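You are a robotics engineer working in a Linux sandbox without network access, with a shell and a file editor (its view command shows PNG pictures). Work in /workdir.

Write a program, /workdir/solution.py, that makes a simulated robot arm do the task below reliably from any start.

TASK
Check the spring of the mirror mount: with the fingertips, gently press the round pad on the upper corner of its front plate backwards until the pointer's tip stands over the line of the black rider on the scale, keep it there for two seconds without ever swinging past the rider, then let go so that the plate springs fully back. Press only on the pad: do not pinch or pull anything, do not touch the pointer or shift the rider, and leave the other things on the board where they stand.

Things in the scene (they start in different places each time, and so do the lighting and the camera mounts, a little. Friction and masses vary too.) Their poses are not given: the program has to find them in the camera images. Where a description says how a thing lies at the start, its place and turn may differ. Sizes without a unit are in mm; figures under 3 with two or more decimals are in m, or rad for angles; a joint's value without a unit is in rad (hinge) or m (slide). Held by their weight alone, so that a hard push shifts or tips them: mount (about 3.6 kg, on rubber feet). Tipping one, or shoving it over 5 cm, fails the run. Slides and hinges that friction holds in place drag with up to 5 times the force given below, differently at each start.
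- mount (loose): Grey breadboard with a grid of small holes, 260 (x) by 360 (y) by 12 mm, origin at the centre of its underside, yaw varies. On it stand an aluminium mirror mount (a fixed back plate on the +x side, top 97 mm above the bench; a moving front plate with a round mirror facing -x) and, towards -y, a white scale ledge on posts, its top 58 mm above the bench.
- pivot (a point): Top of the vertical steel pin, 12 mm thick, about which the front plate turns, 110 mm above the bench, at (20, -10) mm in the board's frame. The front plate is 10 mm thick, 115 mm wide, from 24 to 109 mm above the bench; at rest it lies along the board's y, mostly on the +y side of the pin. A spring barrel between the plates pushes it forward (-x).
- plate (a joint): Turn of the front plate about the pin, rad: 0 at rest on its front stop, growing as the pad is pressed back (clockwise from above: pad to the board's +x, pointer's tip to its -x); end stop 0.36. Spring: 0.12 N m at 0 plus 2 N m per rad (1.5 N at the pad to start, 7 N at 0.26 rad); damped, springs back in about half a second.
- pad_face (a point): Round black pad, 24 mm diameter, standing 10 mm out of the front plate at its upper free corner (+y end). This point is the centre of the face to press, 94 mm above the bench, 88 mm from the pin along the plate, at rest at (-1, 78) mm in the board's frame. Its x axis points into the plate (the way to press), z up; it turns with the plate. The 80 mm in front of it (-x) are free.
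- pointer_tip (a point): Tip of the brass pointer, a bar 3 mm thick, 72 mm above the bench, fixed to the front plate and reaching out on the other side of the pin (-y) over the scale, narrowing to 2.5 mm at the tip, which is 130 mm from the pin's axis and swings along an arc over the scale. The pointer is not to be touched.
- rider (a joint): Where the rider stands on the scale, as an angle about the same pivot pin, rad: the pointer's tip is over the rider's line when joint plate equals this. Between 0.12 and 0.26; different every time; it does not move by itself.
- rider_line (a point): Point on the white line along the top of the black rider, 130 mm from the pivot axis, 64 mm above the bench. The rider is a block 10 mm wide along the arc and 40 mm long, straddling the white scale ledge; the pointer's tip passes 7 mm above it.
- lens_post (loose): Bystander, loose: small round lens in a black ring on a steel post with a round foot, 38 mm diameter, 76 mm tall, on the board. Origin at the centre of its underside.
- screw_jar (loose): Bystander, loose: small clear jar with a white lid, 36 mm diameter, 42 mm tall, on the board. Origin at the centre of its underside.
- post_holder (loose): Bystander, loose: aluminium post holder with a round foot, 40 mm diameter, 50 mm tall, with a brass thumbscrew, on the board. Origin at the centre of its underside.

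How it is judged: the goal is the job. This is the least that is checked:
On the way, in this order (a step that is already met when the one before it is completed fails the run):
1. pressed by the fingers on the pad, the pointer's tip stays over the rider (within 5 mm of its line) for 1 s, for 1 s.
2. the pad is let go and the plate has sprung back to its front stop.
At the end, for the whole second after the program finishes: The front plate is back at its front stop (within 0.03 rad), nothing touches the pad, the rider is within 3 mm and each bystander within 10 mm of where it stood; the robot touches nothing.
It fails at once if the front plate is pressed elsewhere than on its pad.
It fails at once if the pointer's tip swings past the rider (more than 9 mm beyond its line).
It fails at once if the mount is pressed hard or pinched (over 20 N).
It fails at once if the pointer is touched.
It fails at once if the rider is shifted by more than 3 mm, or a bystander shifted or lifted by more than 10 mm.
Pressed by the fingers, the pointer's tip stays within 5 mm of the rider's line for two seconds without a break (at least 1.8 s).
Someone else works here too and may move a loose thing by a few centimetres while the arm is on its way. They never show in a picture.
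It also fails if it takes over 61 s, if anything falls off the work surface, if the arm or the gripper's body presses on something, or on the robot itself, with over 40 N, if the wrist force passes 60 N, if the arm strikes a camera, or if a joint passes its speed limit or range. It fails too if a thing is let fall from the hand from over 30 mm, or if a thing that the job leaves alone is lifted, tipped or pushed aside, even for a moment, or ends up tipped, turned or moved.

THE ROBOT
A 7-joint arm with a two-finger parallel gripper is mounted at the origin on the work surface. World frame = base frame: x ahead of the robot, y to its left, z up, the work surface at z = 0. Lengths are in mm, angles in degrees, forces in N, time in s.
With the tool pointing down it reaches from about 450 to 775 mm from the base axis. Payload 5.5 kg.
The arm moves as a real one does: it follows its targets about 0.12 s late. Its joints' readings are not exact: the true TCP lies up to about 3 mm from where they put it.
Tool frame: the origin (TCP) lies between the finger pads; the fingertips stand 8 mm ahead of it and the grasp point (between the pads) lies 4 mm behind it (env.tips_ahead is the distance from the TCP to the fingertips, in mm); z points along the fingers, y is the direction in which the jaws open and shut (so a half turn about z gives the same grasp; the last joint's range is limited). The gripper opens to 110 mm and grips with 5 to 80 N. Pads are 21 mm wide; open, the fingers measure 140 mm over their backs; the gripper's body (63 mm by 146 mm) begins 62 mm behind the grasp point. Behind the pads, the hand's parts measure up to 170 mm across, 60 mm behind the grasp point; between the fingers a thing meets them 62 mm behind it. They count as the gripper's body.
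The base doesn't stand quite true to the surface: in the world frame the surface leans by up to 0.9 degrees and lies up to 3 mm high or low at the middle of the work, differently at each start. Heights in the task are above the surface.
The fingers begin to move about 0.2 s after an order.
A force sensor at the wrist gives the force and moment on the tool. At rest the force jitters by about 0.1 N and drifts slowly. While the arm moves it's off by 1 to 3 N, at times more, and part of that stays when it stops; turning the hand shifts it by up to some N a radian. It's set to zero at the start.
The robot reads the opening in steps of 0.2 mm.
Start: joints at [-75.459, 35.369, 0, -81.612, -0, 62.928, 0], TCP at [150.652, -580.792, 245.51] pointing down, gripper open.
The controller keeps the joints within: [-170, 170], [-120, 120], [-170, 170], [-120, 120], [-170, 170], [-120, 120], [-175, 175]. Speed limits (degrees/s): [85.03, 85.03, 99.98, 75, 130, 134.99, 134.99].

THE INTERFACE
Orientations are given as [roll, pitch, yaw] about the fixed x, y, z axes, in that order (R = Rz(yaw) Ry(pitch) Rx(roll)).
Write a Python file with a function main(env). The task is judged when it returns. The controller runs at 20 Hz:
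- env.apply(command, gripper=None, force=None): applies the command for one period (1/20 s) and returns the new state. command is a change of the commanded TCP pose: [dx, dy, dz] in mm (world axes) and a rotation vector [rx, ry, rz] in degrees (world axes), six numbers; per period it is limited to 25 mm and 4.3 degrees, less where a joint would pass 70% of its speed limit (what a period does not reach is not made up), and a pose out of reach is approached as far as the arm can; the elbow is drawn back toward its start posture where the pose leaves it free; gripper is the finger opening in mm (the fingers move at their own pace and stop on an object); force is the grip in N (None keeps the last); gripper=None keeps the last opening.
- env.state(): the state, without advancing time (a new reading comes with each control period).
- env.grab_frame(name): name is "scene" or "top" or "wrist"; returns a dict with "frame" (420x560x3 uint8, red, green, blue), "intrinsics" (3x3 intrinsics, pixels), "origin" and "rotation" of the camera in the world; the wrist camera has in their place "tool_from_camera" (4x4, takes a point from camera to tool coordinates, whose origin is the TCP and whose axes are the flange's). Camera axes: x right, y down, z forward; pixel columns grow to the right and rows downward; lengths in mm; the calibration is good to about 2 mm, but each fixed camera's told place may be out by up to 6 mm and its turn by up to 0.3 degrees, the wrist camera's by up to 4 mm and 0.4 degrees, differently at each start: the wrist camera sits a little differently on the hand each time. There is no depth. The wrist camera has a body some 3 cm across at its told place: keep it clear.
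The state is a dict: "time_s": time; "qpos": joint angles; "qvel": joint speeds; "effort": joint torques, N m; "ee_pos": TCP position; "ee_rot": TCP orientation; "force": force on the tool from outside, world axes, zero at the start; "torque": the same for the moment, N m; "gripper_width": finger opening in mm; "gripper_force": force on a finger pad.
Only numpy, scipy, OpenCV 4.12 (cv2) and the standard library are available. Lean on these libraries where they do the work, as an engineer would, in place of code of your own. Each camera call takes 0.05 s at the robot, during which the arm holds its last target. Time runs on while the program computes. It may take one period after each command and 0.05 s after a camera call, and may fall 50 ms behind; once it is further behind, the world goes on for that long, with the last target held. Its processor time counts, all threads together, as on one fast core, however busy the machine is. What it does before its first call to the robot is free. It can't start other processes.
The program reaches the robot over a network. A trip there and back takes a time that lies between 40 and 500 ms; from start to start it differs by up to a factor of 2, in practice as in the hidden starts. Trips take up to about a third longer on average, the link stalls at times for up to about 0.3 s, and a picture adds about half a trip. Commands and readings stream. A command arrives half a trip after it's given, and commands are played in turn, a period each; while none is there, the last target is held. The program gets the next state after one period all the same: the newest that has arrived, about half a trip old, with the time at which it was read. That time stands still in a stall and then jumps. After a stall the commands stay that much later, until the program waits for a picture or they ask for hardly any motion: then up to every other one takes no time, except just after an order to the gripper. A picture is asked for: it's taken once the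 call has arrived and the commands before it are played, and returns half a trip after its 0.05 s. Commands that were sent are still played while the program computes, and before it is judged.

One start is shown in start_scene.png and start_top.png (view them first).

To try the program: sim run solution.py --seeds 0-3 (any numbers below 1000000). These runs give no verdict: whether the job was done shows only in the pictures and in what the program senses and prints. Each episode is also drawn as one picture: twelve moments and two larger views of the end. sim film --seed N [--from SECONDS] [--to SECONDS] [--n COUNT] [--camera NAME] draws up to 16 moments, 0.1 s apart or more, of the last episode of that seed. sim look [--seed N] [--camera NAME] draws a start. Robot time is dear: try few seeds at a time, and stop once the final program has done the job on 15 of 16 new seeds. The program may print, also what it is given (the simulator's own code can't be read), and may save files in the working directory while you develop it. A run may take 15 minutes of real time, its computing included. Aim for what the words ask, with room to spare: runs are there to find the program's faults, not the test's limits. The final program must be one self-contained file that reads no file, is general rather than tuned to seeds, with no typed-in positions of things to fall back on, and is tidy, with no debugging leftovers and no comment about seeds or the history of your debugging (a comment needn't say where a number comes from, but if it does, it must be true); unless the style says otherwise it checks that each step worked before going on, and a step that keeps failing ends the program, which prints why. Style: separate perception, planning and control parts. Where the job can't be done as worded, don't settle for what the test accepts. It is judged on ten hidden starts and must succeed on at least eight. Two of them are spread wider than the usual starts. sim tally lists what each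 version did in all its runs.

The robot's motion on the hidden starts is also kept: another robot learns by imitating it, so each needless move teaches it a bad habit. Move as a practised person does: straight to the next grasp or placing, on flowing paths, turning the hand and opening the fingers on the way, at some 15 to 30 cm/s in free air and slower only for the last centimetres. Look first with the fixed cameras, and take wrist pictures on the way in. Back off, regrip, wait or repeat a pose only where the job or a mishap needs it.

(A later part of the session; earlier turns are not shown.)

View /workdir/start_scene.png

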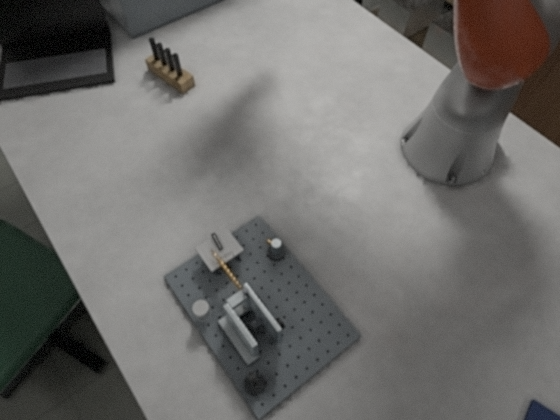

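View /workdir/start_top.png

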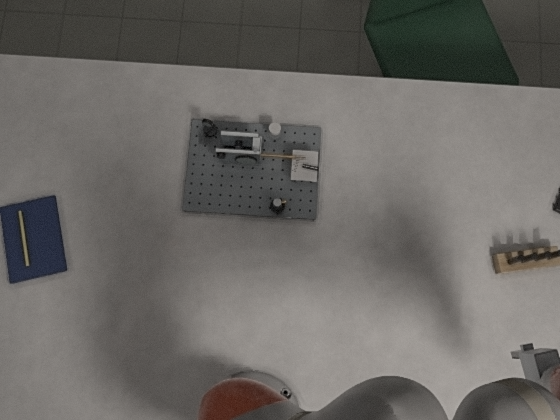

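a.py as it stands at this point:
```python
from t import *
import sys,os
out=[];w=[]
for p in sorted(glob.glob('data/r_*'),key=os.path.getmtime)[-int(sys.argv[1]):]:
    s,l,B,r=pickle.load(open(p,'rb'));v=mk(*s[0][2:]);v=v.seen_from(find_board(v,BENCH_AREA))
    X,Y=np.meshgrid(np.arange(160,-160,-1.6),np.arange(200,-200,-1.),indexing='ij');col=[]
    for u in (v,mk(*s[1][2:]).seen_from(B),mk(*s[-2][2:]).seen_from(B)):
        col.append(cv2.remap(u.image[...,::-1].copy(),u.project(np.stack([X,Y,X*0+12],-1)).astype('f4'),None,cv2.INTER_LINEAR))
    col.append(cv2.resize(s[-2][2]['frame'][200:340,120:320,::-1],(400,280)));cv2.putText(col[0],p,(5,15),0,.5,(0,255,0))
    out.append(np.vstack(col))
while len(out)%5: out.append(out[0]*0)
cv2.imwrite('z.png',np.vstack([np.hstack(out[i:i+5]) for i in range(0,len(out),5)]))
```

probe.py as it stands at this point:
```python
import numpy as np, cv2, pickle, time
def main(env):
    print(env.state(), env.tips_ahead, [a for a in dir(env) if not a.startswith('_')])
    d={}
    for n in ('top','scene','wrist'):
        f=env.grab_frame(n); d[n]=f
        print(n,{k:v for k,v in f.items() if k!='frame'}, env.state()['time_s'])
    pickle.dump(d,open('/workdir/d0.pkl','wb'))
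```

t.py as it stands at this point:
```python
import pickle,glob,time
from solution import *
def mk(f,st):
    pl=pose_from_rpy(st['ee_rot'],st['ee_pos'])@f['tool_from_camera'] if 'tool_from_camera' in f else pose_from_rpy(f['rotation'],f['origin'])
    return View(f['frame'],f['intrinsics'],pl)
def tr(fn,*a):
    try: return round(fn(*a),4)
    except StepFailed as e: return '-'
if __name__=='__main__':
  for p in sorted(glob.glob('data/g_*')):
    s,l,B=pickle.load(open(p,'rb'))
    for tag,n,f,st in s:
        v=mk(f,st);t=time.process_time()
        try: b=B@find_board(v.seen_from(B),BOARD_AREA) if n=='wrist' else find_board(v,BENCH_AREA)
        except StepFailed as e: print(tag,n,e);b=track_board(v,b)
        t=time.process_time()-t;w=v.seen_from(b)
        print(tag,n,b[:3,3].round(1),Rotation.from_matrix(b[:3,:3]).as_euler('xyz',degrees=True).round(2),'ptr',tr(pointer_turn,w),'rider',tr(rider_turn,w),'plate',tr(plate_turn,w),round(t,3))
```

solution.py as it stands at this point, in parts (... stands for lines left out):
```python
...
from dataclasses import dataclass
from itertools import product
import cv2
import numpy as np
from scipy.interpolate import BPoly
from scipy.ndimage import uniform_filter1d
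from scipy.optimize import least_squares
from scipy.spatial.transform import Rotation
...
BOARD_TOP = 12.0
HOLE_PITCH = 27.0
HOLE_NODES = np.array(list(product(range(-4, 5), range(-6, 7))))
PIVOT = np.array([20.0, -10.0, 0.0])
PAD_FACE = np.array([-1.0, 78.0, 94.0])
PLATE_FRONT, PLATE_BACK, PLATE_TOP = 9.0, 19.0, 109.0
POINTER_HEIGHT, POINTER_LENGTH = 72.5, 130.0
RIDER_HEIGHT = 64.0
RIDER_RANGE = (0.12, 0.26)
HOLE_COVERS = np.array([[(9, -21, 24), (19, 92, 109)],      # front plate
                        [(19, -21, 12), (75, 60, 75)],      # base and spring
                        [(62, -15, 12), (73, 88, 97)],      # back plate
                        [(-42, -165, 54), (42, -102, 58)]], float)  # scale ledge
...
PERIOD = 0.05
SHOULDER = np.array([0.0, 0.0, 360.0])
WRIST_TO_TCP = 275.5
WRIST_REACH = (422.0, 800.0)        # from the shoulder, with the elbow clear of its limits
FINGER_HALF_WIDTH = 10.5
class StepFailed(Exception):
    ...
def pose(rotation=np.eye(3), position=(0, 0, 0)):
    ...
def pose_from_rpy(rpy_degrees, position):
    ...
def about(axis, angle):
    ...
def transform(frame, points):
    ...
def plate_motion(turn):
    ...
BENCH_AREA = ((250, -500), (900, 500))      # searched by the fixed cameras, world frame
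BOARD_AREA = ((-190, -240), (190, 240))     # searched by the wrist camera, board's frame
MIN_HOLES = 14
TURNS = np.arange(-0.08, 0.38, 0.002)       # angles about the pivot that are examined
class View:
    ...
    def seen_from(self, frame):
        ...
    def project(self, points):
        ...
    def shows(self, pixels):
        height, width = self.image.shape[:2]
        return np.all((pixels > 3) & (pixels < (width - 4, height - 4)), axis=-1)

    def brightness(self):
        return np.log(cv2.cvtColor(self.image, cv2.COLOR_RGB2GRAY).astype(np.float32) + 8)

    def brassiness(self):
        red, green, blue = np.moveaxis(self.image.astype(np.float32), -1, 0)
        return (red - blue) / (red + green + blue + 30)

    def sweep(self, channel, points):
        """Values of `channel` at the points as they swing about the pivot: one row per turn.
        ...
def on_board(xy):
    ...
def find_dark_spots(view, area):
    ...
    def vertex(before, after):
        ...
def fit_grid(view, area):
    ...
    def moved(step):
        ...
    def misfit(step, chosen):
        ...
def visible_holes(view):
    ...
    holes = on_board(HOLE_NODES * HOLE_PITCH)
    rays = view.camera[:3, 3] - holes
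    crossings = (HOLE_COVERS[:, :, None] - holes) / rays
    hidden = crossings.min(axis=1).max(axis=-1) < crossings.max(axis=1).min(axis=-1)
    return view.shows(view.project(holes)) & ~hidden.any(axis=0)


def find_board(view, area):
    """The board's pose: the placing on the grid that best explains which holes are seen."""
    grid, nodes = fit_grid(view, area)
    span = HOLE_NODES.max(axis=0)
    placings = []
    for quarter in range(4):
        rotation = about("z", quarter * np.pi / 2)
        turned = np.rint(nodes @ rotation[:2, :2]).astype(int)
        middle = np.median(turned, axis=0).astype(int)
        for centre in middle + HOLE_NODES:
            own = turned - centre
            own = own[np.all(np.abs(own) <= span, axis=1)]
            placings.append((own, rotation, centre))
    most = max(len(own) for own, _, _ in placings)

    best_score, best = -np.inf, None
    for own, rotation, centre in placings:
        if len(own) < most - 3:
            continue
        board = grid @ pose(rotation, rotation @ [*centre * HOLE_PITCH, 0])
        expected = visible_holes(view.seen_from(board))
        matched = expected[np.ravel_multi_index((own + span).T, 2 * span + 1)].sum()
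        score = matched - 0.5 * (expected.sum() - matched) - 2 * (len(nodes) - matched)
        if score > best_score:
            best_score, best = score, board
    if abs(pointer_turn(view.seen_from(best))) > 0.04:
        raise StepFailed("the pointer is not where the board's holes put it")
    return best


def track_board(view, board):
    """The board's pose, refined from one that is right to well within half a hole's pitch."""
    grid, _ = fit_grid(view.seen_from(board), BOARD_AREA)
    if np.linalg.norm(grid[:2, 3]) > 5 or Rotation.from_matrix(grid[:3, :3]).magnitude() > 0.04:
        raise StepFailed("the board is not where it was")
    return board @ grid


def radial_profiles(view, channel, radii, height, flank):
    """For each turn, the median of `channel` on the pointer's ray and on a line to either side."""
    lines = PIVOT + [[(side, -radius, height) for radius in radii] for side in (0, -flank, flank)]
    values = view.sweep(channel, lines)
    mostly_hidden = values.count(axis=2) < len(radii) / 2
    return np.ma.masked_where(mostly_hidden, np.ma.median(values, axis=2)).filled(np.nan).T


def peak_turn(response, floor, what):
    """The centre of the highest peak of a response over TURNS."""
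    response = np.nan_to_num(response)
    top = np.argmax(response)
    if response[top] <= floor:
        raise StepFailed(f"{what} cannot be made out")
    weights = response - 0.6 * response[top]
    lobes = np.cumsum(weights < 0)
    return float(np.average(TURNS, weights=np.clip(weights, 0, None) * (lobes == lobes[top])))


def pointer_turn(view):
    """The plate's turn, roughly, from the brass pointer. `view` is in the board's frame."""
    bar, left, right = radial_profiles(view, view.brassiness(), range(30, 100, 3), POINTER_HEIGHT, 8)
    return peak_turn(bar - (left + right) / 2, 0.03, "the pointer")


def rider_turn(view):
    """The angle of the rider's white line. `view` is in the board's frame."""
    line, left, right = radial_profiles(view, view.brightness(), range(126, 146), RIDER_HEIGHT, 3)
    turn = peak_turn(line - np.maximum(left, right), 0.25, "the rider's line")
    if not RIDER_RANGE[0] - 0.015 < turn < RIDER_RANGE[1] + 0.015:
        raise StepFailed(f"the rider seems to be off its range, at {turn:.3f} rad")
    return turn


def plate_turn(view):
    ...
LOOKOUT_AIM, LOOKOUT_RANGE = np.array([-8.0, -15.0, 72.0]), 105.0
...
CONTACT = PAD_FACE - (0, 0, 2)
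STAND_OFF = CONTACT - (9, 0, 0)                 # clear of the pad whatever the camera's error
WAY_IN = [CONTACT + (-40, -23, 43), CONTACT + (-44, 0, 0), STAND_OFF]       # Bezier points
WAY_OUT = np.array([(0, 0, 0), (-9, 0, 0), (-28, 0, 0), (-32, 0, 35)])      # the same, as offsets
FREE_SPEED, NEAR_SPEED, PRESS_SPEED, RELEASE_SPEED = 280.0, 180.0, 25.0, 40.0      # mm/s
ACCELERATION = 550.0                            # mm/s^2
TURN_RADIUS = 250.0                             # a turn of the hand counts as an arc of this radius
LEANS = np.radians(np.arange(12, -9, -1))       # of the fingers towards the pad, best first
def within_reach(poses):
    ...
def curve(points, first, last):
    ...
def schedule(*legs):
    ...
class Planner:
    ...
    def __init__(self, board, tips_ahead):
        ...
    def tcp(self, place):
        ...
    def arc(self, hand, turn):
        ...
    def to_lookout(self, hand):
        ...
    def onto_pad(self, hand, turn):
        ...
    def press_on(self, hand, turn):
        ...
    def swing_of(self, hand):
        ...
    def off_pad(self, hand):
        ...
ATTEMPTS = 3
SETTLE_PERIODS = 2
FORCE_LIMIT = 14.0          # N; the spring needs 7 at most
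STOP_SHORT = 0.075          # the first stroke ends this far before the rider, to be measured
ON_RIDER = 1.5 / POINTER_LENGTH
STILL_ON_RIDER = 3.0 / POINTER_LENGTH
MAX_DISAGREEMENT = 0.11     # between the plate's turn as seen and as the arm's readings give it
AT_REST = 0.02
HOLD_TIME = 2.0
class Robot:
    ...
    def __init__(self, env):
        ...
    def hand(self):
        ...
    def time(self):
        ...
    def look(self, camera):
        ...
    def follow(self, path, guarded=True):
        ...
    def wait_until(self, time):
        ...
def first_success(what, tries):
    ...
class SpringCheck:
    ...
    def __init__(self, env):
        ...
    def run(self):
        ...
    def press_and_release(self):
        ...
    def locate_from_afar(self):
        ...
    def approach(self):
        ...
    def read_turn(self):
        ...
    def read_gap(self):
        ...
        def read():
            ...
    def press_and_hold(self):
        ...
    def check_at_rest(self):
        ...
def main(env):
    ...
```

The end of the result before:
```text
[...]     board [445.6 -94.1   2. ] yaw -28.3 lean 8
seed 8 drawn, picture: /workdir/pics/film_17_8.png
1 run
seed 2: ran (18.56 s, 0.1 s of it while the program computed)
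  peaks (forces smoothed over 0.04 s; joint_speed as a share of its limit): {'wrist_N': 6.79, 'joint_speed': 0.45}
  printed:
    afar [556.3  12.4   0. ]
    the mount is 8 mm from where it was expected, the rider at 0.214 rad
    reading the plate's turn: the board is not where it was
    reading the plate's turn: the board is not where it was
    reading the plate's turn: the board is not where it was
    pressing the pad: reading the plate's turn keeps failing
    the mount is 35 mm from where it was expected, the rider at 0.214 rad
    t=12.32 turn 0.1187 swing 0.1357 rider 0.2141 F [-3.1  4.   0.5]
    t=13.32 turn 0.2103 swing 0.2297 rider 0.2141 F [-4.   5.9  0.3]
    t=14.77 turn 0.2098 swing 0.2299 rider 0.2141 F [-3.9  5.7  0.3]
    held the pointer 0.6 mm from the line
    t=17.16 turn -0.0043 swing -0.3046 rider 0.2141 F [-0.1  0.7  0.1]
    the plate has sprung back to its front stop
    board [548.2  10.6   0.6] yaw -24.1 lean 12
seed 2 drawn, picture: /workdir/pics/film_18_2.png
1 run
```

```bash
cd /workdir; cat > a.py <<'E'
import pickle,numpy as np,cv2
s,l,B,r=pickle.load(open('data/r_551_140.pkl','rb'))
t=np.array([x[1]['time_s'] for x in l]);p=np.array([x[1]['ee_pos'] for x in l]);F=np.array([x[1]['force'] for x in l])
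k=np.r_[True,np.diff(t)>0];t,p,F=t[k],p[k],F[k]
v=np.linalg.norm(np.diff(p,axis=0),axis=1)/np.diff(t)
im=np.full((700,1300,3),255,'u1')
cv2.polylines(im,[np.int32(np.c_[t[1:]*100,340-v])],False,0);cv2.polylines(im,[np.int32(np.c_[t*100,340-20*np.linalg.norm(F,axis=1)])],False,(0,0,255))
q=(p-B[:3,3])@B[:3,:3]
for a,c in zip(q,t):
    cv2.circle(im,(int(400+a[0]*2),int(830-a[2]*2)),2,0);cv2.circle(im,(int(1100+a[1]*.6),int(400-a[0]*.6)),2,(255,0,0))
cv2.imwrite('z.png',im);print(v.max())
E
python3 a.py; python3 -m pyflakes solution.py; awk 'length>100' solution.py; sed -n '/- planning/,$p' solution.py
```

View /workdir/z.png

```text
281.3647995167501
    bar, left, right = radial_profiles(view, view.brassiness(), range(30, 100, 3), POINTER_HEIGHT, 8)
    times = np.r_[0, np.cumsum(np.maximum(2 * np.diff(along) / (speeds[1:] + speeds[:-1]), turning))]
        """The hand swinging about the pivot with the plate, so that it does not slide on the pad."""
# -------------------------------------------------------------------------------- planning

# The lookout: with the fingers pointing at this place from this far, the wrist camera sees
# the board, the pointer and the rider.
LOOKOUT_AIM, LOOKOUT_RANGE = np.array([-8.0, -15.0, 72.0]), 105.0

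# Places of the fingertips' leading edge, in the board's frame.
CONTACT = PAD_FACE - (0, 0, 2)
STAND_OFF = CONTACT - (9, 0, 0)                 # clear of the pad whatever the camera's error
WAY_IN = [CONTACT + (-40, -23, 43), CONTACT + (-44, 0, 0), STAND_OFF]       # Bezier points
WAY_OUT = np.array([(0, 0, 0), (-9, 0, 0), (-28, 0, 0), (-32, 0, 35)])      # the same, as offsets

FREE_SPEED, NEAR_SPEED, PRESS_SPEED, RELEASE_SPEED = 280.0, 180.0, 25.0, 40.0      # mm/s
ACCELERATION = 550.0                            # mm/s^2
TURN_RADIUS = 250.0                             # a turn of the hand counts as an arc of this radius
LEANS = np.radians(np.arange(12, -9, -1))       # of the fingers towards the pad, best first


def within_reach(poses):
    wrists = np.array([p[:3, 3] - WRIST_TO_TCP * p[:3, 2] for p in poses])
    distances = np.linalg.norm(wrists - SHOULDER, axis=1)
    return WRIST_REACH[0] < distances.min() and distances.max() < WRIST_REACH[1]


def curve(points, first, last):
    """Poses along a Bezier curve, turning from one rotation matrix to another on the way."""
    progress = np.linspace(0, 1, 120)
    positions = BPoly(np.array(points)[:, None], [0, 1])(progress)
    turn = Rotation.from_matrix(last @ first.T).as_rotvec()
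    rotations = Rotation.from_rotvec(np.outer(progress, turn)).as_matrix() @ first
    return [pose(*pair) for pair in zip(rotations, positions)]


def schedule(*legs):
    """One pose per period along legs of (poses, top speed), flowing from rest to rest."""
    poses = np.array([p for leg, _ in legs for p in leg])
    speeds = np.concatenate([np.full(len(leg), speed) for leg, speed in legs])
    turns = Rotation.from_matrix(poses[:, :3, :3] @ poses[0, :3, :3].T).as_rotvec()
    track = np.hstack([poses[:, :3, 3], turns])
    moves = np.diff(track, axis=0)
    along = np.r_[0, np.cumsum(np.linalg.norm(moves[:, :3], axis=1) + 1e-6)]
    turning = TURN_RADIUS * np.linalg.norm(moves[:, 3:], axis=1) / FREE_SPEED

    speeds[[0, -1]] = 0
    speeds = np.sqrt(np.min(speeds ** 2 + 2 * ACCELERATION * np.abs(along[:, None] - along), 1))
    times = np.r_[0, np.cumsum(np.maximum(2 * np.diff(along) / (speeds[1:] + speeds[:-1]), turning))]
    ticks = np.arange(-PERIOD, times[-1] + 2 * PERIOD, PERIOD)
    samples = np.column_stack([np.interp(ticks, times, column) for column in track.T])
    samples = uniform_filter1d(samples, 3, axis=0, mode="nearest")
    samples = np.vstack([track[0], samples, track[-1]])
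    rotations = Rotation.from_rotvec(samples[:, 3:]).as_matrix() @ poses[0, :3, :3]
    return [pose(*pair) for pair in zip(rotations, samples[:, :3])]


class Planner:
    """Paths of the TCP for a board at a given pose, with the shut fingers leaning to the pad."""

    def __init__(self, board, tips_ahead):
        self.board = board
        for lean in LEANS:
            attitude = about("y", -lean) @ np.diag([-1.0, 1.0, -1.0])
            self.rotation = board[:3, :3] @ attitude
            self.edge = self.rotation @ (-FINGER_HALF_WIDTH, 0, tips_ahead)
            self.lookout = LOOKOUT_AIM - LOOKOUT_RANGE * attitude[:, 2]
            places = [self.lookout, CONTACT + WAY_OUT[-1], CONTACT, CONTACT + (25, 0, 0)]
            if within_reach([pose(self.rotation, self.tcp(place)) for place in places]):
                return
        raise StepFailed("the pad is out of the arm's reach")

    def tcp(self, place):
        return transform(self.board, place) - self.edge

    def arc(self, hand, turn):
        """The hand swinging about the pivot with the plate, so that it does not slide on the pad."""
        held = np.linalg.inv(self.board) @ hand
        return [self.board @ plate_motion(part) @ held for part in np.linspace(0, turn, 40)]

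    def to_lookout(self, hand):
        """Straight there, bowed away from the base only as far as the elbow needs."""
        start, end = hand[:3, 3], self.tcp(self.lookout)
        middle = (start + end) / 2
        outward = np.array([*middle[:2], 0]) / np.linalg.norm(middle[:2])
        for bow in range(0, 300, 20):
            path = curve([start, middle + bow * outward, end], hand[:3, :3], self.rotation)
            if within_reach(path):
                return schedule((path, FREE_SPEED))
        raise StepFailed("no path to the mount within the arm's reach")

    def onto_pad(self, hand, turn):
        way_in = curve([hand[:3, 3], *map(self.tcp, WAY_IN)], hand[:3, :3], self.rotation)
        touch = curve([self.tcp(STAND_OFF), self.tcp(CONTACT)], self.rotation, self.rotation)
        return schedule((way_in, NEAR_SPEED), (touch, PRESS_SPEED),
                        (self.arc(touch[-1], turn), PRESS_SPEED))

    def press_on(self, hand, turn):
        return schedule((self.arc(hand, turn), PRESS_SPEED))

    def swing_of(self, hand):
        """How far about the pivot the fingertips have come from the pad's resting place."""
        edge = hand[:3, 3] + hand[:3, :3] @ self.rotation.T @ self.edge
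        now, rest = transform(np.linalg.inv(self.board), edge) - PIVOT, CONTACT - PIVOT
        return np.arctan2(rest[1], rest[0]) - np.arctan2(now[1], now[0])

    def off_pad(self, hand):
        """Lead the plate back to its stop, then draw away and up."""
        back = self.arc(hand, -max(self.swing_of(hand), 0.0))
        rotation, position = back[-1][:3, :3], back[-1][:3, 3]
        away = curve(position + WAY_OUT @ self.board[:3, :3].T, rotation, rotation)
        return schedule((back, RELEASE_SPEED), (away, NEAR_SPEED))


# --------------------------------------------------------------------------------- control

ATTEMPTS = 3
SETTLE_PERIODS = 2
FORCE_LIMIT = 14.0          # N; the spring needs 7 at most
STOP_SHORT = 0.075          # the first stroke ends this far before the rider, to be measured
ON_RIDER = 1.5 / POINTER_LENGTH
STILL_ON_RIDER = 3.0 / POINTER_LENGTH
MAX_DISAGREEMENT = 0.11     # between the plate's turn as seen and as the arm's readings give it
AT_REST = 0.02
HOLD_TIME = 2.0


class Robot:
    """The arm, with its fingers kept shut, and the cameras."""

    def __init__(self, env):
        self.env = env

    def hand(self):
        state = self.env.state()
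        return pose_from_rpy(state["ee_rot"], state["ee_pos"])

    def time(self):
        return self.env.state()["time_s"]

    def look(self, camera):
        """A view in the world frame."""
        shot = self.env.grab_frame(camera)
        if "tool_from_camera" in shot:
            place = self.hand() @ shot["tool_from_camera"]
        else:
            place = pose_from_rpy(shot["rotation"], shot["origin"])
        return View(shot["frame"], np.asarray(shot["intrinsics"]), place)

    def follow(self, path, guarded=True):
        """Play one pose per period; if guarded, give up at an unexpected force."""
        force_before = self.env.state()["force"]
        path = path + [path[-1]] * SETTLE_PERIODS
        for here, there in zip(path, path[1:]):
            turn = Rotation.from_matrix(there[:3, :3] @ here[:3, :3].T).as_rotvec(degrees=True)
            state = self.env.apply(np.r_[there[:3, 3] - here[:3, 3], turn], gripper=0)
            force = np.linalg.norm(state["force"] - force_before)
            if guarded and force > FORCE_LIMIT:
                raise StepFailed(f"unexpected force of {force:.0f} N on the hand")

    def wait_until(self, time):
        while self.time() < time:
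            self.env.apply(np.zeros(6))


def first_success(what, tries):
    """The result of the first of the calls that works."""
    for attempt in tries:
        try:
            return attempt()
        except StepFailed as error:
            print(f"{what}: {error}")
    raise StepFailed(f"{what} keeps failing")


class SpringCheck:
    """The steps of the job, each checked in a picture before the next begins."""

    def __init__(self, env):
        self.env = env
        self.robot = Robot(env)
        self.planner = None
        self.rider = None

    def run(self):
        self.locate_from_afar()
        first_success("pressing the pad", [self.press_and_release] * 2)
        first_success("checking the plate's return", [self.check_at_rest] * ATTEMPTS)

    def press_and_release(self):
        self.approach()
        try:
            self.press_and_hold()
        finally:
            self.robot.follow(self.planner.off_pad(self.robot.hand()), guarded=False)

    def locate_from_afar(self):
        board = first_success("finding the board", [
            lambda camera=camera: find_board(self.robot.look(camera), BENCH_AREA)
            for camera in ("top", "scene") * 2])
        level = about("z", np.arctan2(board[1, 0], board[0, 0]))
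        self.planner = Planner(pose(level, [*board[:2, 3], 0]), self.env.tips_ahead)

    def approach(self):
        """Go to the lookout and measure the board, which may have been moved, and the rider."""
        for _ in range(ATTEMPTS):
            self.robot.follow(self.planner.to_lookout(self.robot.hand()))
            view = self.robot.look("wrist")
            expected = self.planner.board
            try:
                board = expected @ find_board(view.seen_from(expected), BOARD_AREA)
            except StepFailed as error:
                print(f"finding the board from the wrist: {error}")
                self.locate_from_afar()
                continue
            self.planner = Planner(board, self.env.tips_ahead)
            try:
                self.rider = rider_turn(view.seen_from(board))
            except StepFailed as error:
                print(f"reading the rider: {error}")
                continue
            if self.env.state()["gripper_width"] > 3:
                raise StepFailed("the fingers did not shut")
            offset = np.linalg.norm(board[:2, 3] - expected[:2, 3])
            print(f"the mount is {offset:.0f} mm from where it was expected, "
                  f"the rider at {self.rider:.3f} rad")
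            return
        raise StepFailed("the board and the rider could not be measured from the wrist")

    def read_turn(self):
        view = self.robot.look("wrist")
        return plate_turn(view.seen_from(track_board(view, self.planner.board)))

    def read_gap(self):
        """The turn that the pressed plate still lacks to put the pointer over the rider."""
        def read():
            turn = self.read_turn()
            if abs(turn - self.planner.swing_of(self.robot.hand())) > MAX_DISAGREEMENT:
                raise StepFailed("the plate has not followed the fingers")
            return self.rider - turn

        return first_success("reading the plate's turn", [read] * ATTEMPTS)

    def press_and_hold(self):
        robot = self.robot
        robot.follow(self.planner.onto_pad(robot.hand(), self.rider - STOP_SHORT))
        for _ in range(2 * ATTEMPTS):
            gap = self.read_gap()
            if abs(gap) < ON_RIDER:
                arrived = robot.time()
                robot.wait_until(arrived + 0.6 * HOLD_TIME)
                gap = self.read_gap()
                if abs(gap) < STILL_ON_RIDER:
                    robot.wait_until(arrived + HOLD_TIME)
                    print(f"held the pointer {abs(gap) * POINTER_LENGTH:.1f} mm from the line")
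                    return
            robot.follow(self.planner.press_on(robot.hand(), gap))
        raise StepFailed("the pointer does not settle over the rider")

    def check_at_rest(self):
        turn = self.read_turn()
        if abs(turn) > AT_REST:
            raise StepFailed(f"the plate still stands at {turn:.3f} rad")
        print("the plate has sprung back to its front stop")


def main(env):
    try:
        SpringCheck(env).run()
    except StepFailed as error:
        print(f"stopped: {error}")
```

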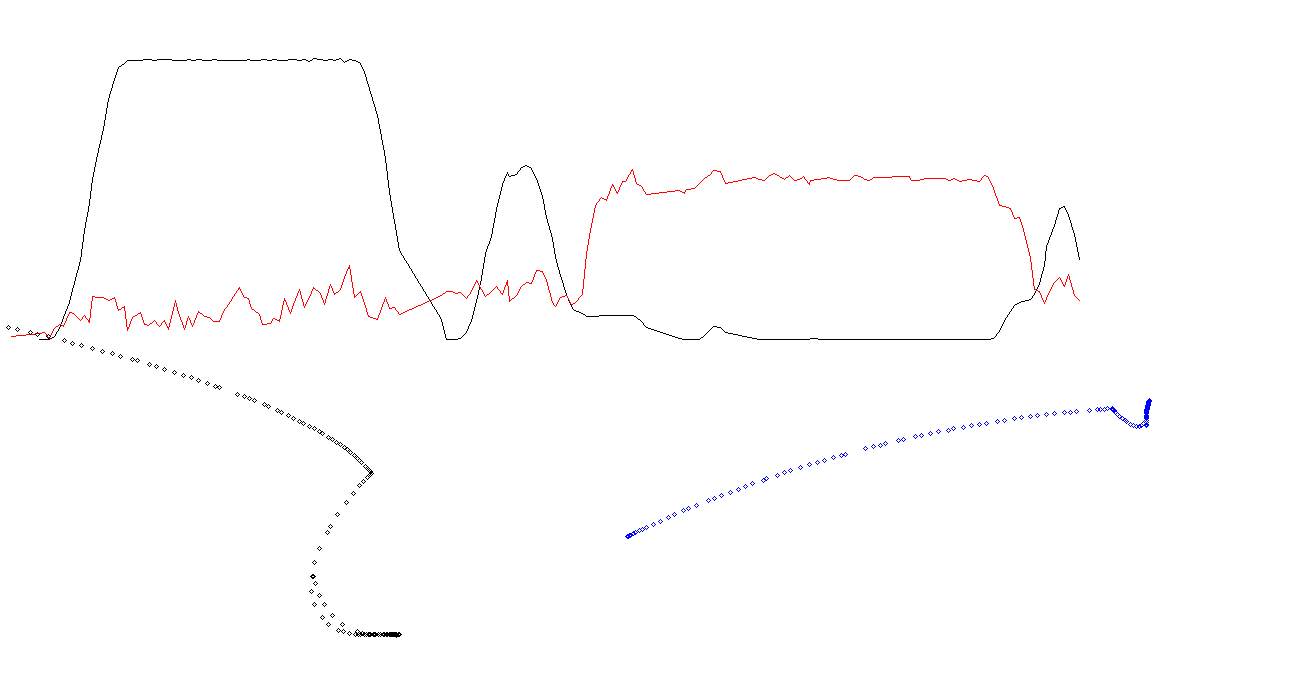

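```bash
cd /workdir; python3 - <<'E'
import pickle,glob,numpy as np
for p in glob.glob('data/r_*'):
    s,l,B,r=pickle.load(open(p,'rb'));print(round(max(np.linalg.norm(x[1]['force']-s[1][3]['force']) for x in l[s[1][0]:s[2][0]]),1),end=' ')
s=open('solution.py').read()
def rep(a,b):
    global s
    assert s.count(a)==1,a
    s=s.replace(a,b)
rep('''    bar, left, right = radial_profiles(view, view.brassiness(), range(30, 100, 3), POINTER_HEIGHT, 8)''','''    brass = view.brassiness()
    bar, left, right = radial_profiles(view, brass, range(30, 100, 3), POINTER_HEIGHT, 8)''')
rep('''    times = np.r_[0, np.cumsum(np.maximum(2 * np.diff(along) / (speeds[1:] + speeds[:-1]), turning))]''','''    travelling = 2 * np.diff(along) / (speeds[1:] + speeds[:-1])
    times = np.r_[0, np.cumsum(np.maximum(travelling, turning))]''')
rep('so that it does not slide on the pad','so as not to slide on the pad')
rep('FORCE_LIMIT = 14.0 ','FORCE_LIMIT = 15.0 ')
open('solution.py','w').write(s)
E
echo; sim run solution.py --seeds 100-107
```

```text
7.4 8.3 5.4 4.4 3.8 5.7 6.8 6.4 6.9 8.2 3.5 4.9 8.0 
seed 100: ran (12.85 s, 0.21 s of it while the program computed)
  peaks (forces smoothed over 0.04 s; joint_speed as a share of its limit): {'wrist_N': 6.65, 'joint_speed': 0.41}
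  printed:
    the mount is 9 mm from where it was expected, the rider at 0.196 rad
    held the pointer 0.2 mm from the line
    the plate has sprung back to its front stop
seed 101: ran (12.45 s)
  peaks (forces smoothed over 0.04 s; joint_speed as a share of its limit): {'wrist_N': 6.32, 'joint_speed': 0.38}
  printed:
    the mount is 1 mm from where it was expected, the rider at 0.213 rad
    held the pointer 0.1 mm from the line
    the plate has sprung back to its front stop
seed 102: ran (2.34 s)
  peaks (forces smoothed over 0.04 s; joint_speed as a share of its limit): {'wrist_N': 0.03, 'joint_speed': 0.0}
  printed:
    finding the board: the pointer is not where the board's holes put it
    finding the board: the pointer is not where the board's holes put it
    finding the board: the pointer is not where the board's holes put it
    finding the board: the pointer is not where the board's holes put it
    stopped: finding the board keeps failing
seed 103: ran (12.13 s)
  peaks (forces smoothed over 0.04 s; joint_speed as a share of its limit): {'wrist_N': 9.88, 'joint_speed': 0.36}
  printed:
    the mount is 16 mm from where it was expected, the rider at 0.249 rad
    held the pointer 0.1 mm from the line
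    the plate has sprung back to its front stop
seed 104: ran (12.25 s, 0.11 s of it while the program computed)
  peaks (forces smoothed over 0.04 s; joint_speed as a share of its limit): {'wrist_N': 4.82, 'joint_speed': 0.46}
  printed:
    the mount is 8 mm from where it was expected, the rider at 0.157 rad
    held the pointer 0.3 mm from the line
    the plate has sprung back to its front stop
seed 105: ran (12.85 s)
  peaks (forces smoothed over 0.04 s; joint_speed as a share of its limit): {'wrist_N': 6.98, 'joint_speed': 0.37}
  printed:
    the mount is 14 mm from where it was expected, the rider at 0.205 rad
    held the pointer 0.3 mm from the line
    the plate has sprung back to its front stop
seed 106: ran (12.34 s)
  peaks (forces smoothed over 0.04 s; joint_speed as a share of its limit): {'wrist_N': 8.83, 'joint_speed': 0.39}
  printed:
    the mount is 4 mm from where it was expected, the rider at 0.229 rad
    held the pointer 0.0 mm from the line
    the plate has sprung back to its front stop
seed 107: ran (12.34 s, 0.1 s of it while the program computed)
  peaks (forces smoothed over 0.04 s; joint_speed as a share of its limit): {'wrist_N': 6.34, 'joint_speed': 0.42}
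  printed:
    the mount is 8 mm from where it was expected, the rider at 0.165 rad
    held the pointer 0.2 mm from the line
    the plate has sprung back to its front stop
seed 100 drawn, picture: /workdir/pics/film_26_100.png
seed 101 drawn, picture: /workdir/pics/film_26_101.png
seed 103 drawn, picture: /workdir/pics/film_26_103.png
seed 104 drawn, picture: /workdir/pics/film_26_104.png
seed 105 drawn, picture: /workdir/pics/film_26_105.png
seed 106 drawn, picture: /workdir/pics/film_26_106.png
seed 107 drawn, picture: /workdir/pics/film_26_107.png
8 run
```

```bash
cd /workdir; sim run probe.py --seeds 102 >/dev/null; cat > a.py <<'E'
from t import *
import solution as S
d=pickle.load(open('d0.pkl','rb'));out=[]
pt=S.pointer_turn;S.pointer_turn=lambda v:0
for n in ('top','scene'):
    v=mk(d[n],None);b=find_board(v,BENCH_AREA);print(b[:3,3],Rotation.from_matrix(b[:3,:3]).as_euler('xyz',degrees=True),tr(pt,v.seen_from(b)),len(fit_grid(v,BENCH_AREA)[1]))
    u=v.seen_from(b);X,Y=np.meshgrid(np.arange(160,-160,-.5),np.arange(220,-220,-.5),indexing='ij')
    o=cv2.remap(u.image[...,::-1].copy(),u.project(np.stack([X,Y,X*0+72],-1)).astype('f4'),None,cv2.INTER_CUBIC);o[280,::6]=(0,255,0)
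    out.append(np.vstack([cv2.resize(v.image[...,::-1],(880,660)),o]))
cv2.imwrite('z.png',np.hstack(out))
E
python3 a.py
```

View /workdir/z.png

```text
[ 5.06613911e+02 -2.03784402e+02 -2.43910520e-01] [ 0.56067469 -0.35588831  4.27591389] 0.0622 97
[ 497.40013526 -209.01781522   -5.46892082] [ 0.67097296 -0.0225578   4.27047377] 0.1004 68
```

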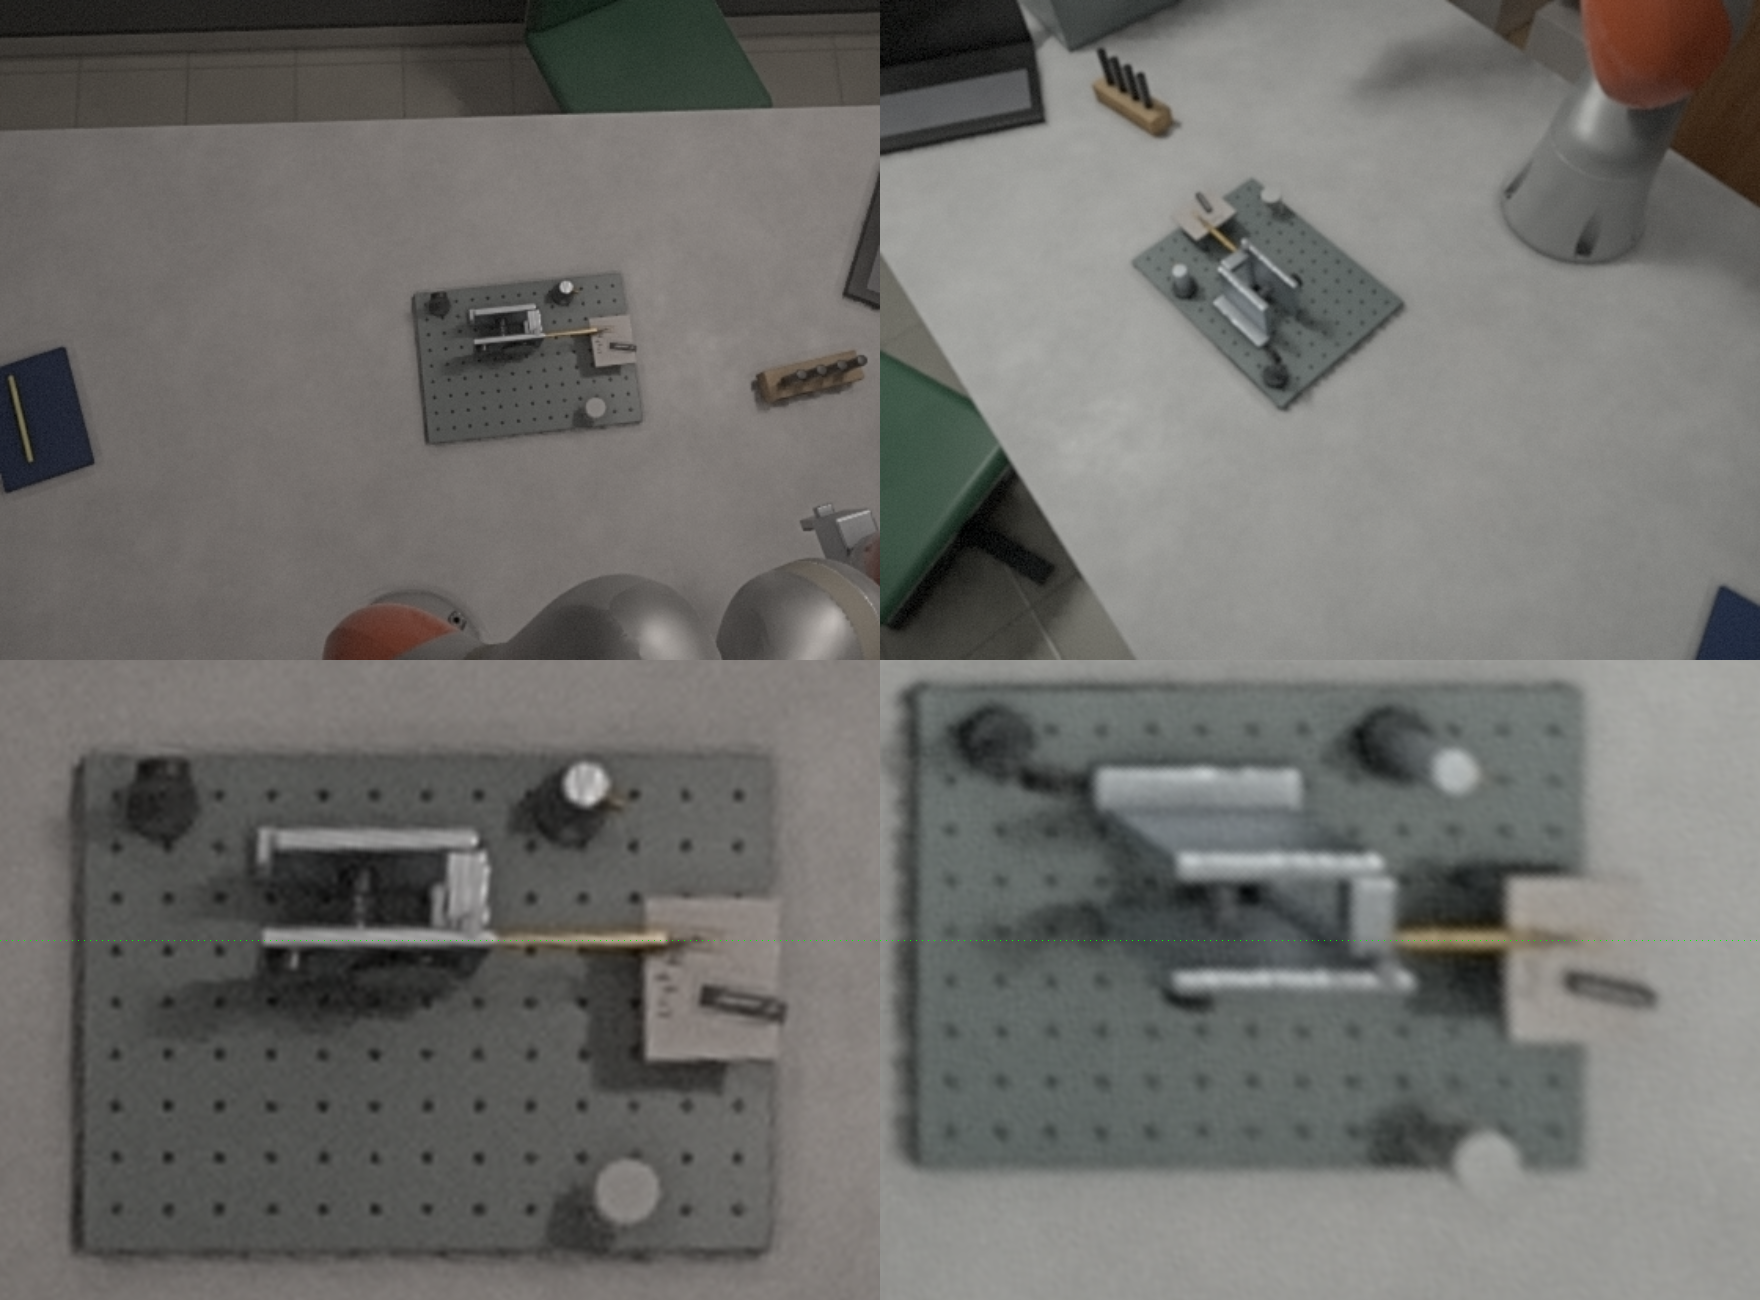

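```bash
cd /workdir; cp d0.pkl data/p102.pkl; python3 - <<'E'
s=open('solution.py').read()
def rep(a,b):
    global s
    assert s.count(a)==1,a
    s=s.replace(a,b)
a=s.index('    def brassiness');b=s.index('    def sweep')
s=s[:a]+s[b:]
a=s.index('def pointer_turn');b=s.index('def rider_turn')
s=s[:a]+s[b:]
rep('''    if abs(pointer_turn(view.seen_from(best))) > 0.04:''','''    if pointer_contrast(view.seen_from(best)) < 8:''')
rep('''def find_board(view, area):''','''def pointer_contrast(view):
    """By how many grey levels the resting pointer's place is more brass-coloured than its sides."""
    brass = view.image[..., 0].astype(np.float32) - view.image[..., 2]
    lines = PIVOT + [[(side, -radius, POINTER_HEIGHT) for radius in range(30, 100, 2)]
                     for side in (0, -14, 14)]
    pixels = view.project(lines).astype(np.float32)
    shown = view.shows(pixels[0])
    if shown.mean() < 0.3:
        return 0.0
    values = cv2.remap(brass, pixels, None, cv2.INTER_LINEAR, borderMode=cv2.BORDER_REPLICATE)
    bar, left, right = np.median(values[:, shown], axis=1)
    return bar - max(left, right)


def find_board(view, area):''')
a=s.index('def radial_profiles');b=s.index('def peak_turn')
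s=s[:a]+s[b:]
rep('''    line, left, right = radial_profiles(view, view.brightness(), range(126, 146), RIDER_HEIGHT, 3)
''','''    radii = range(126, 146)
    lines = PIVOT + [[(side, -radius, RIDER_HEIGHT) for radius in radii] for side in (0, -3, 3)]
    values = view.sweep(view.brightness(), lines)
    cut_off = values.count(axis=2) < len(radii) / 2
    line, left, right = np.ma.masked_where(cut_off, np.ma.median(values, axis=2)).filled(np.nan).T
''')
open('solution.py','w').write(s)
E
cat > t3.py <<'E'
from t import *
def rep(v,b):
    wrong=[pointer_contrast(v.seen_from(b@pose(about('z',q*np.pi/2),(i*27,j*27,0)))) for q in range(4) for i in (-2,-1,0,1,2) for j in (-1,0,1) if q or i]
    return '%5.1f/%4.1f'%(pointer_contrast(v.seen_from(b)),max(wrong))
if __name__=='__main__':
  d=pickle.load(open('data/p102.pkl','rb'))
  for n in ('top','scene'): v=mk(d[n],None);print(rep(v,find_board(v,BENCH_AREA)))
  for p in sorted(glob.glob('data/[rg]_*')):
    x=pickle.load(open(p,'rb'));s,B=x[0],x[2];o=[]
    for sh in s[:3 if '/g_' in p else 2]:
        v=mk(*sh[2:]);b=B@find_board(v.seen_from(B),BOARD_AREA) if sh[1]=='wrist' else find_board(v,BENCH_AREA);o+=[sh[1],rep(v,b)]
    print(*o,rider_turn(v.seen_from(b)))
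E
python3 t3.py; mkdir -p looks; for s in $(seq 200 229); do f=$(sim look --seed $s --camera top | cut -d' ' -f2); cp $f looks/$s.png; done
cat > t4.py <<'E'
from t3 import *
d=pickle.load(open('data/p102.pkl','rb'))['top']
for f in sorted(glob.glob('looks/*')):
    im=cv2.imread(f)[...,::-1].copy();best=None
    for dz in range(-120,121,40):   # start pictures come without calibration: take the height that fits most holes
        v=View(im,d['intrinsics'],pose_from_rpy(d['rotation'],d['origin']+[0,0,dz]))
        try: n=len(fit_grid(v,BENCH_AREA)[1])
        except StepFailed: continue
        if not best or n>best[0]: best=n,v
    try: b=find_board(best[1],BENCH_AREA);print(f,best[0],b[:2,3].round(),round(np.degrees(np.arctan2(b[1,0],b[0,0]))),rep(best[1],b))
    except Exception as e: print(f,best and best[0],e)
E
python3 t4.py
```

```text
 26.4/ 0.6
 40.2/ 0.6
top  21.0/ 1.5 scene  29.8/ 3.9 wrist  80.1/ 6.2 0.15446847535259325
top  25.1/ 1.4 scene  22.7/ 1.7 wrist  83.4/ 3.8 0.1970056569338577
top  21.1/ 0.8 scene  31.8/ 1.3 wrist  84.6/ 4.2 0.21690975704821833
top  19.3/ 1.4 scene  26.8/ 0.9 wrist  78.8/ 4.5 0.19494861184299636
top  17.4/ 0.2 wrist  88.0/ 2.6 0.12733478348408006
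top  17.4/ 0.2 wrist  70.2/ 2.0 0.1287288451023342
top  25.1/ 1.4 wrist  77.7/ 6.6 0.19739331404627036
top  21.0/ 1.5 wrist  65.8/ 4.0 0.15458070319097367
top  21.1/ 0.8 wrist  83.8/ 3.0 0.21447815760661923
top  21.1/ 0.8 wrist  84.0/ 5.0 0.21506827029846207
top  21.9/ 0.7 wrist  64.9/ 4.0 0.18919758908887518
top  21.9/ 0.7 wrist  86.0/ 4.1 0.18961979844253773
top  19.2/ 1.4 wrist  56.9/ 4.7 0.23025643522103456
top  15.9/ 1.1 wrist  87.4/ 3.3 0.24658202006318825
top  25.2/ 0.8 wrist  82.5/ 3.1 0.2063028405692669
top  18.7/ 0.7 wrist  87.8/ 2.7 0.25111912131348096
top  19.3/ 1.4 wrist  81.8/ 5.1 0.19484393136857933
looks/200.png 94 [ 570. -114.] 17  21.7/ 1.7
looks/201.png 95 [ 510. -101.] 7  29.2/ 2.6
looks/202.png 94 [593.   8.] 12  16.3/ 1.8
looks/203.png 93 [523. -24.] -15  21.7/ 0.5
looks/204.png 90 [573.  97.] -17  30.4/ 1.9
looks/205.png 91 [ 589. -126.] -20  22.0/ 2.1
looks/206.png 93 [ 537. -130.] -11  21.3/ 1.7
looks/207.png 94 [554. -28.] 3  24.5/ 0.5
looks/208.png 91 [561. 117.] 18  21.5/ 0.6
looks/209.png 94 [ 614. -124.] 12  21.8/ 0.6
looks/210.png 96 [589. -61.] 9  30.6/ 3.0
looks/211.png 94 [ 689. -129.] -22  19.8/ 1.2
looks/212.png 94 [ 527. -126.] 11  17.6/ 0.8
looks/213.png 89 [689.  27.] 0  27.4/ 1.0
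looks/214.png 95 [618. -26.] 14  20.9/ 0.8
looks/215.png 91 [545.  75.] -7  22.6/ 2.0
looks/216.png 94 [ 669. -145.] 1  18.9/ 1.3
looks/217.png 94 [539.  66.] -28  20.2/ 0.6
looks/218.png 92 [683. -64.] -20  20.8/ 0.6
looks/219.png 92 [575. -10.] 23  19.3/ 2.4
looks/220.png 96 [ 573. -196.] 9  19.0/ 1.4
looks/221.png 93 [ 509. -146.] 10  18.5/ 1.3
looks/222.png 92 [579.  24.] 25  26.0/ 2.8
looks/223.png 94 [ 512. -131.] -14  21.5/ 0.8
looks/224.png 91 [648.  42.] -7  26.6/ 1.0
looks/225.png 91 [461.  70.] -13  23.8/ 0.3
looks/226.png 92 [599. -81.] 15  14.7/ 0.9
looks/227.png 95 [510.  34.] 18  17.8/ 0.2
looks/228.png 90 [537. -57.] -14  20.6/ 1.8
looks/229.png 86 [498. -13.] -15  21.1/ 2.2
```

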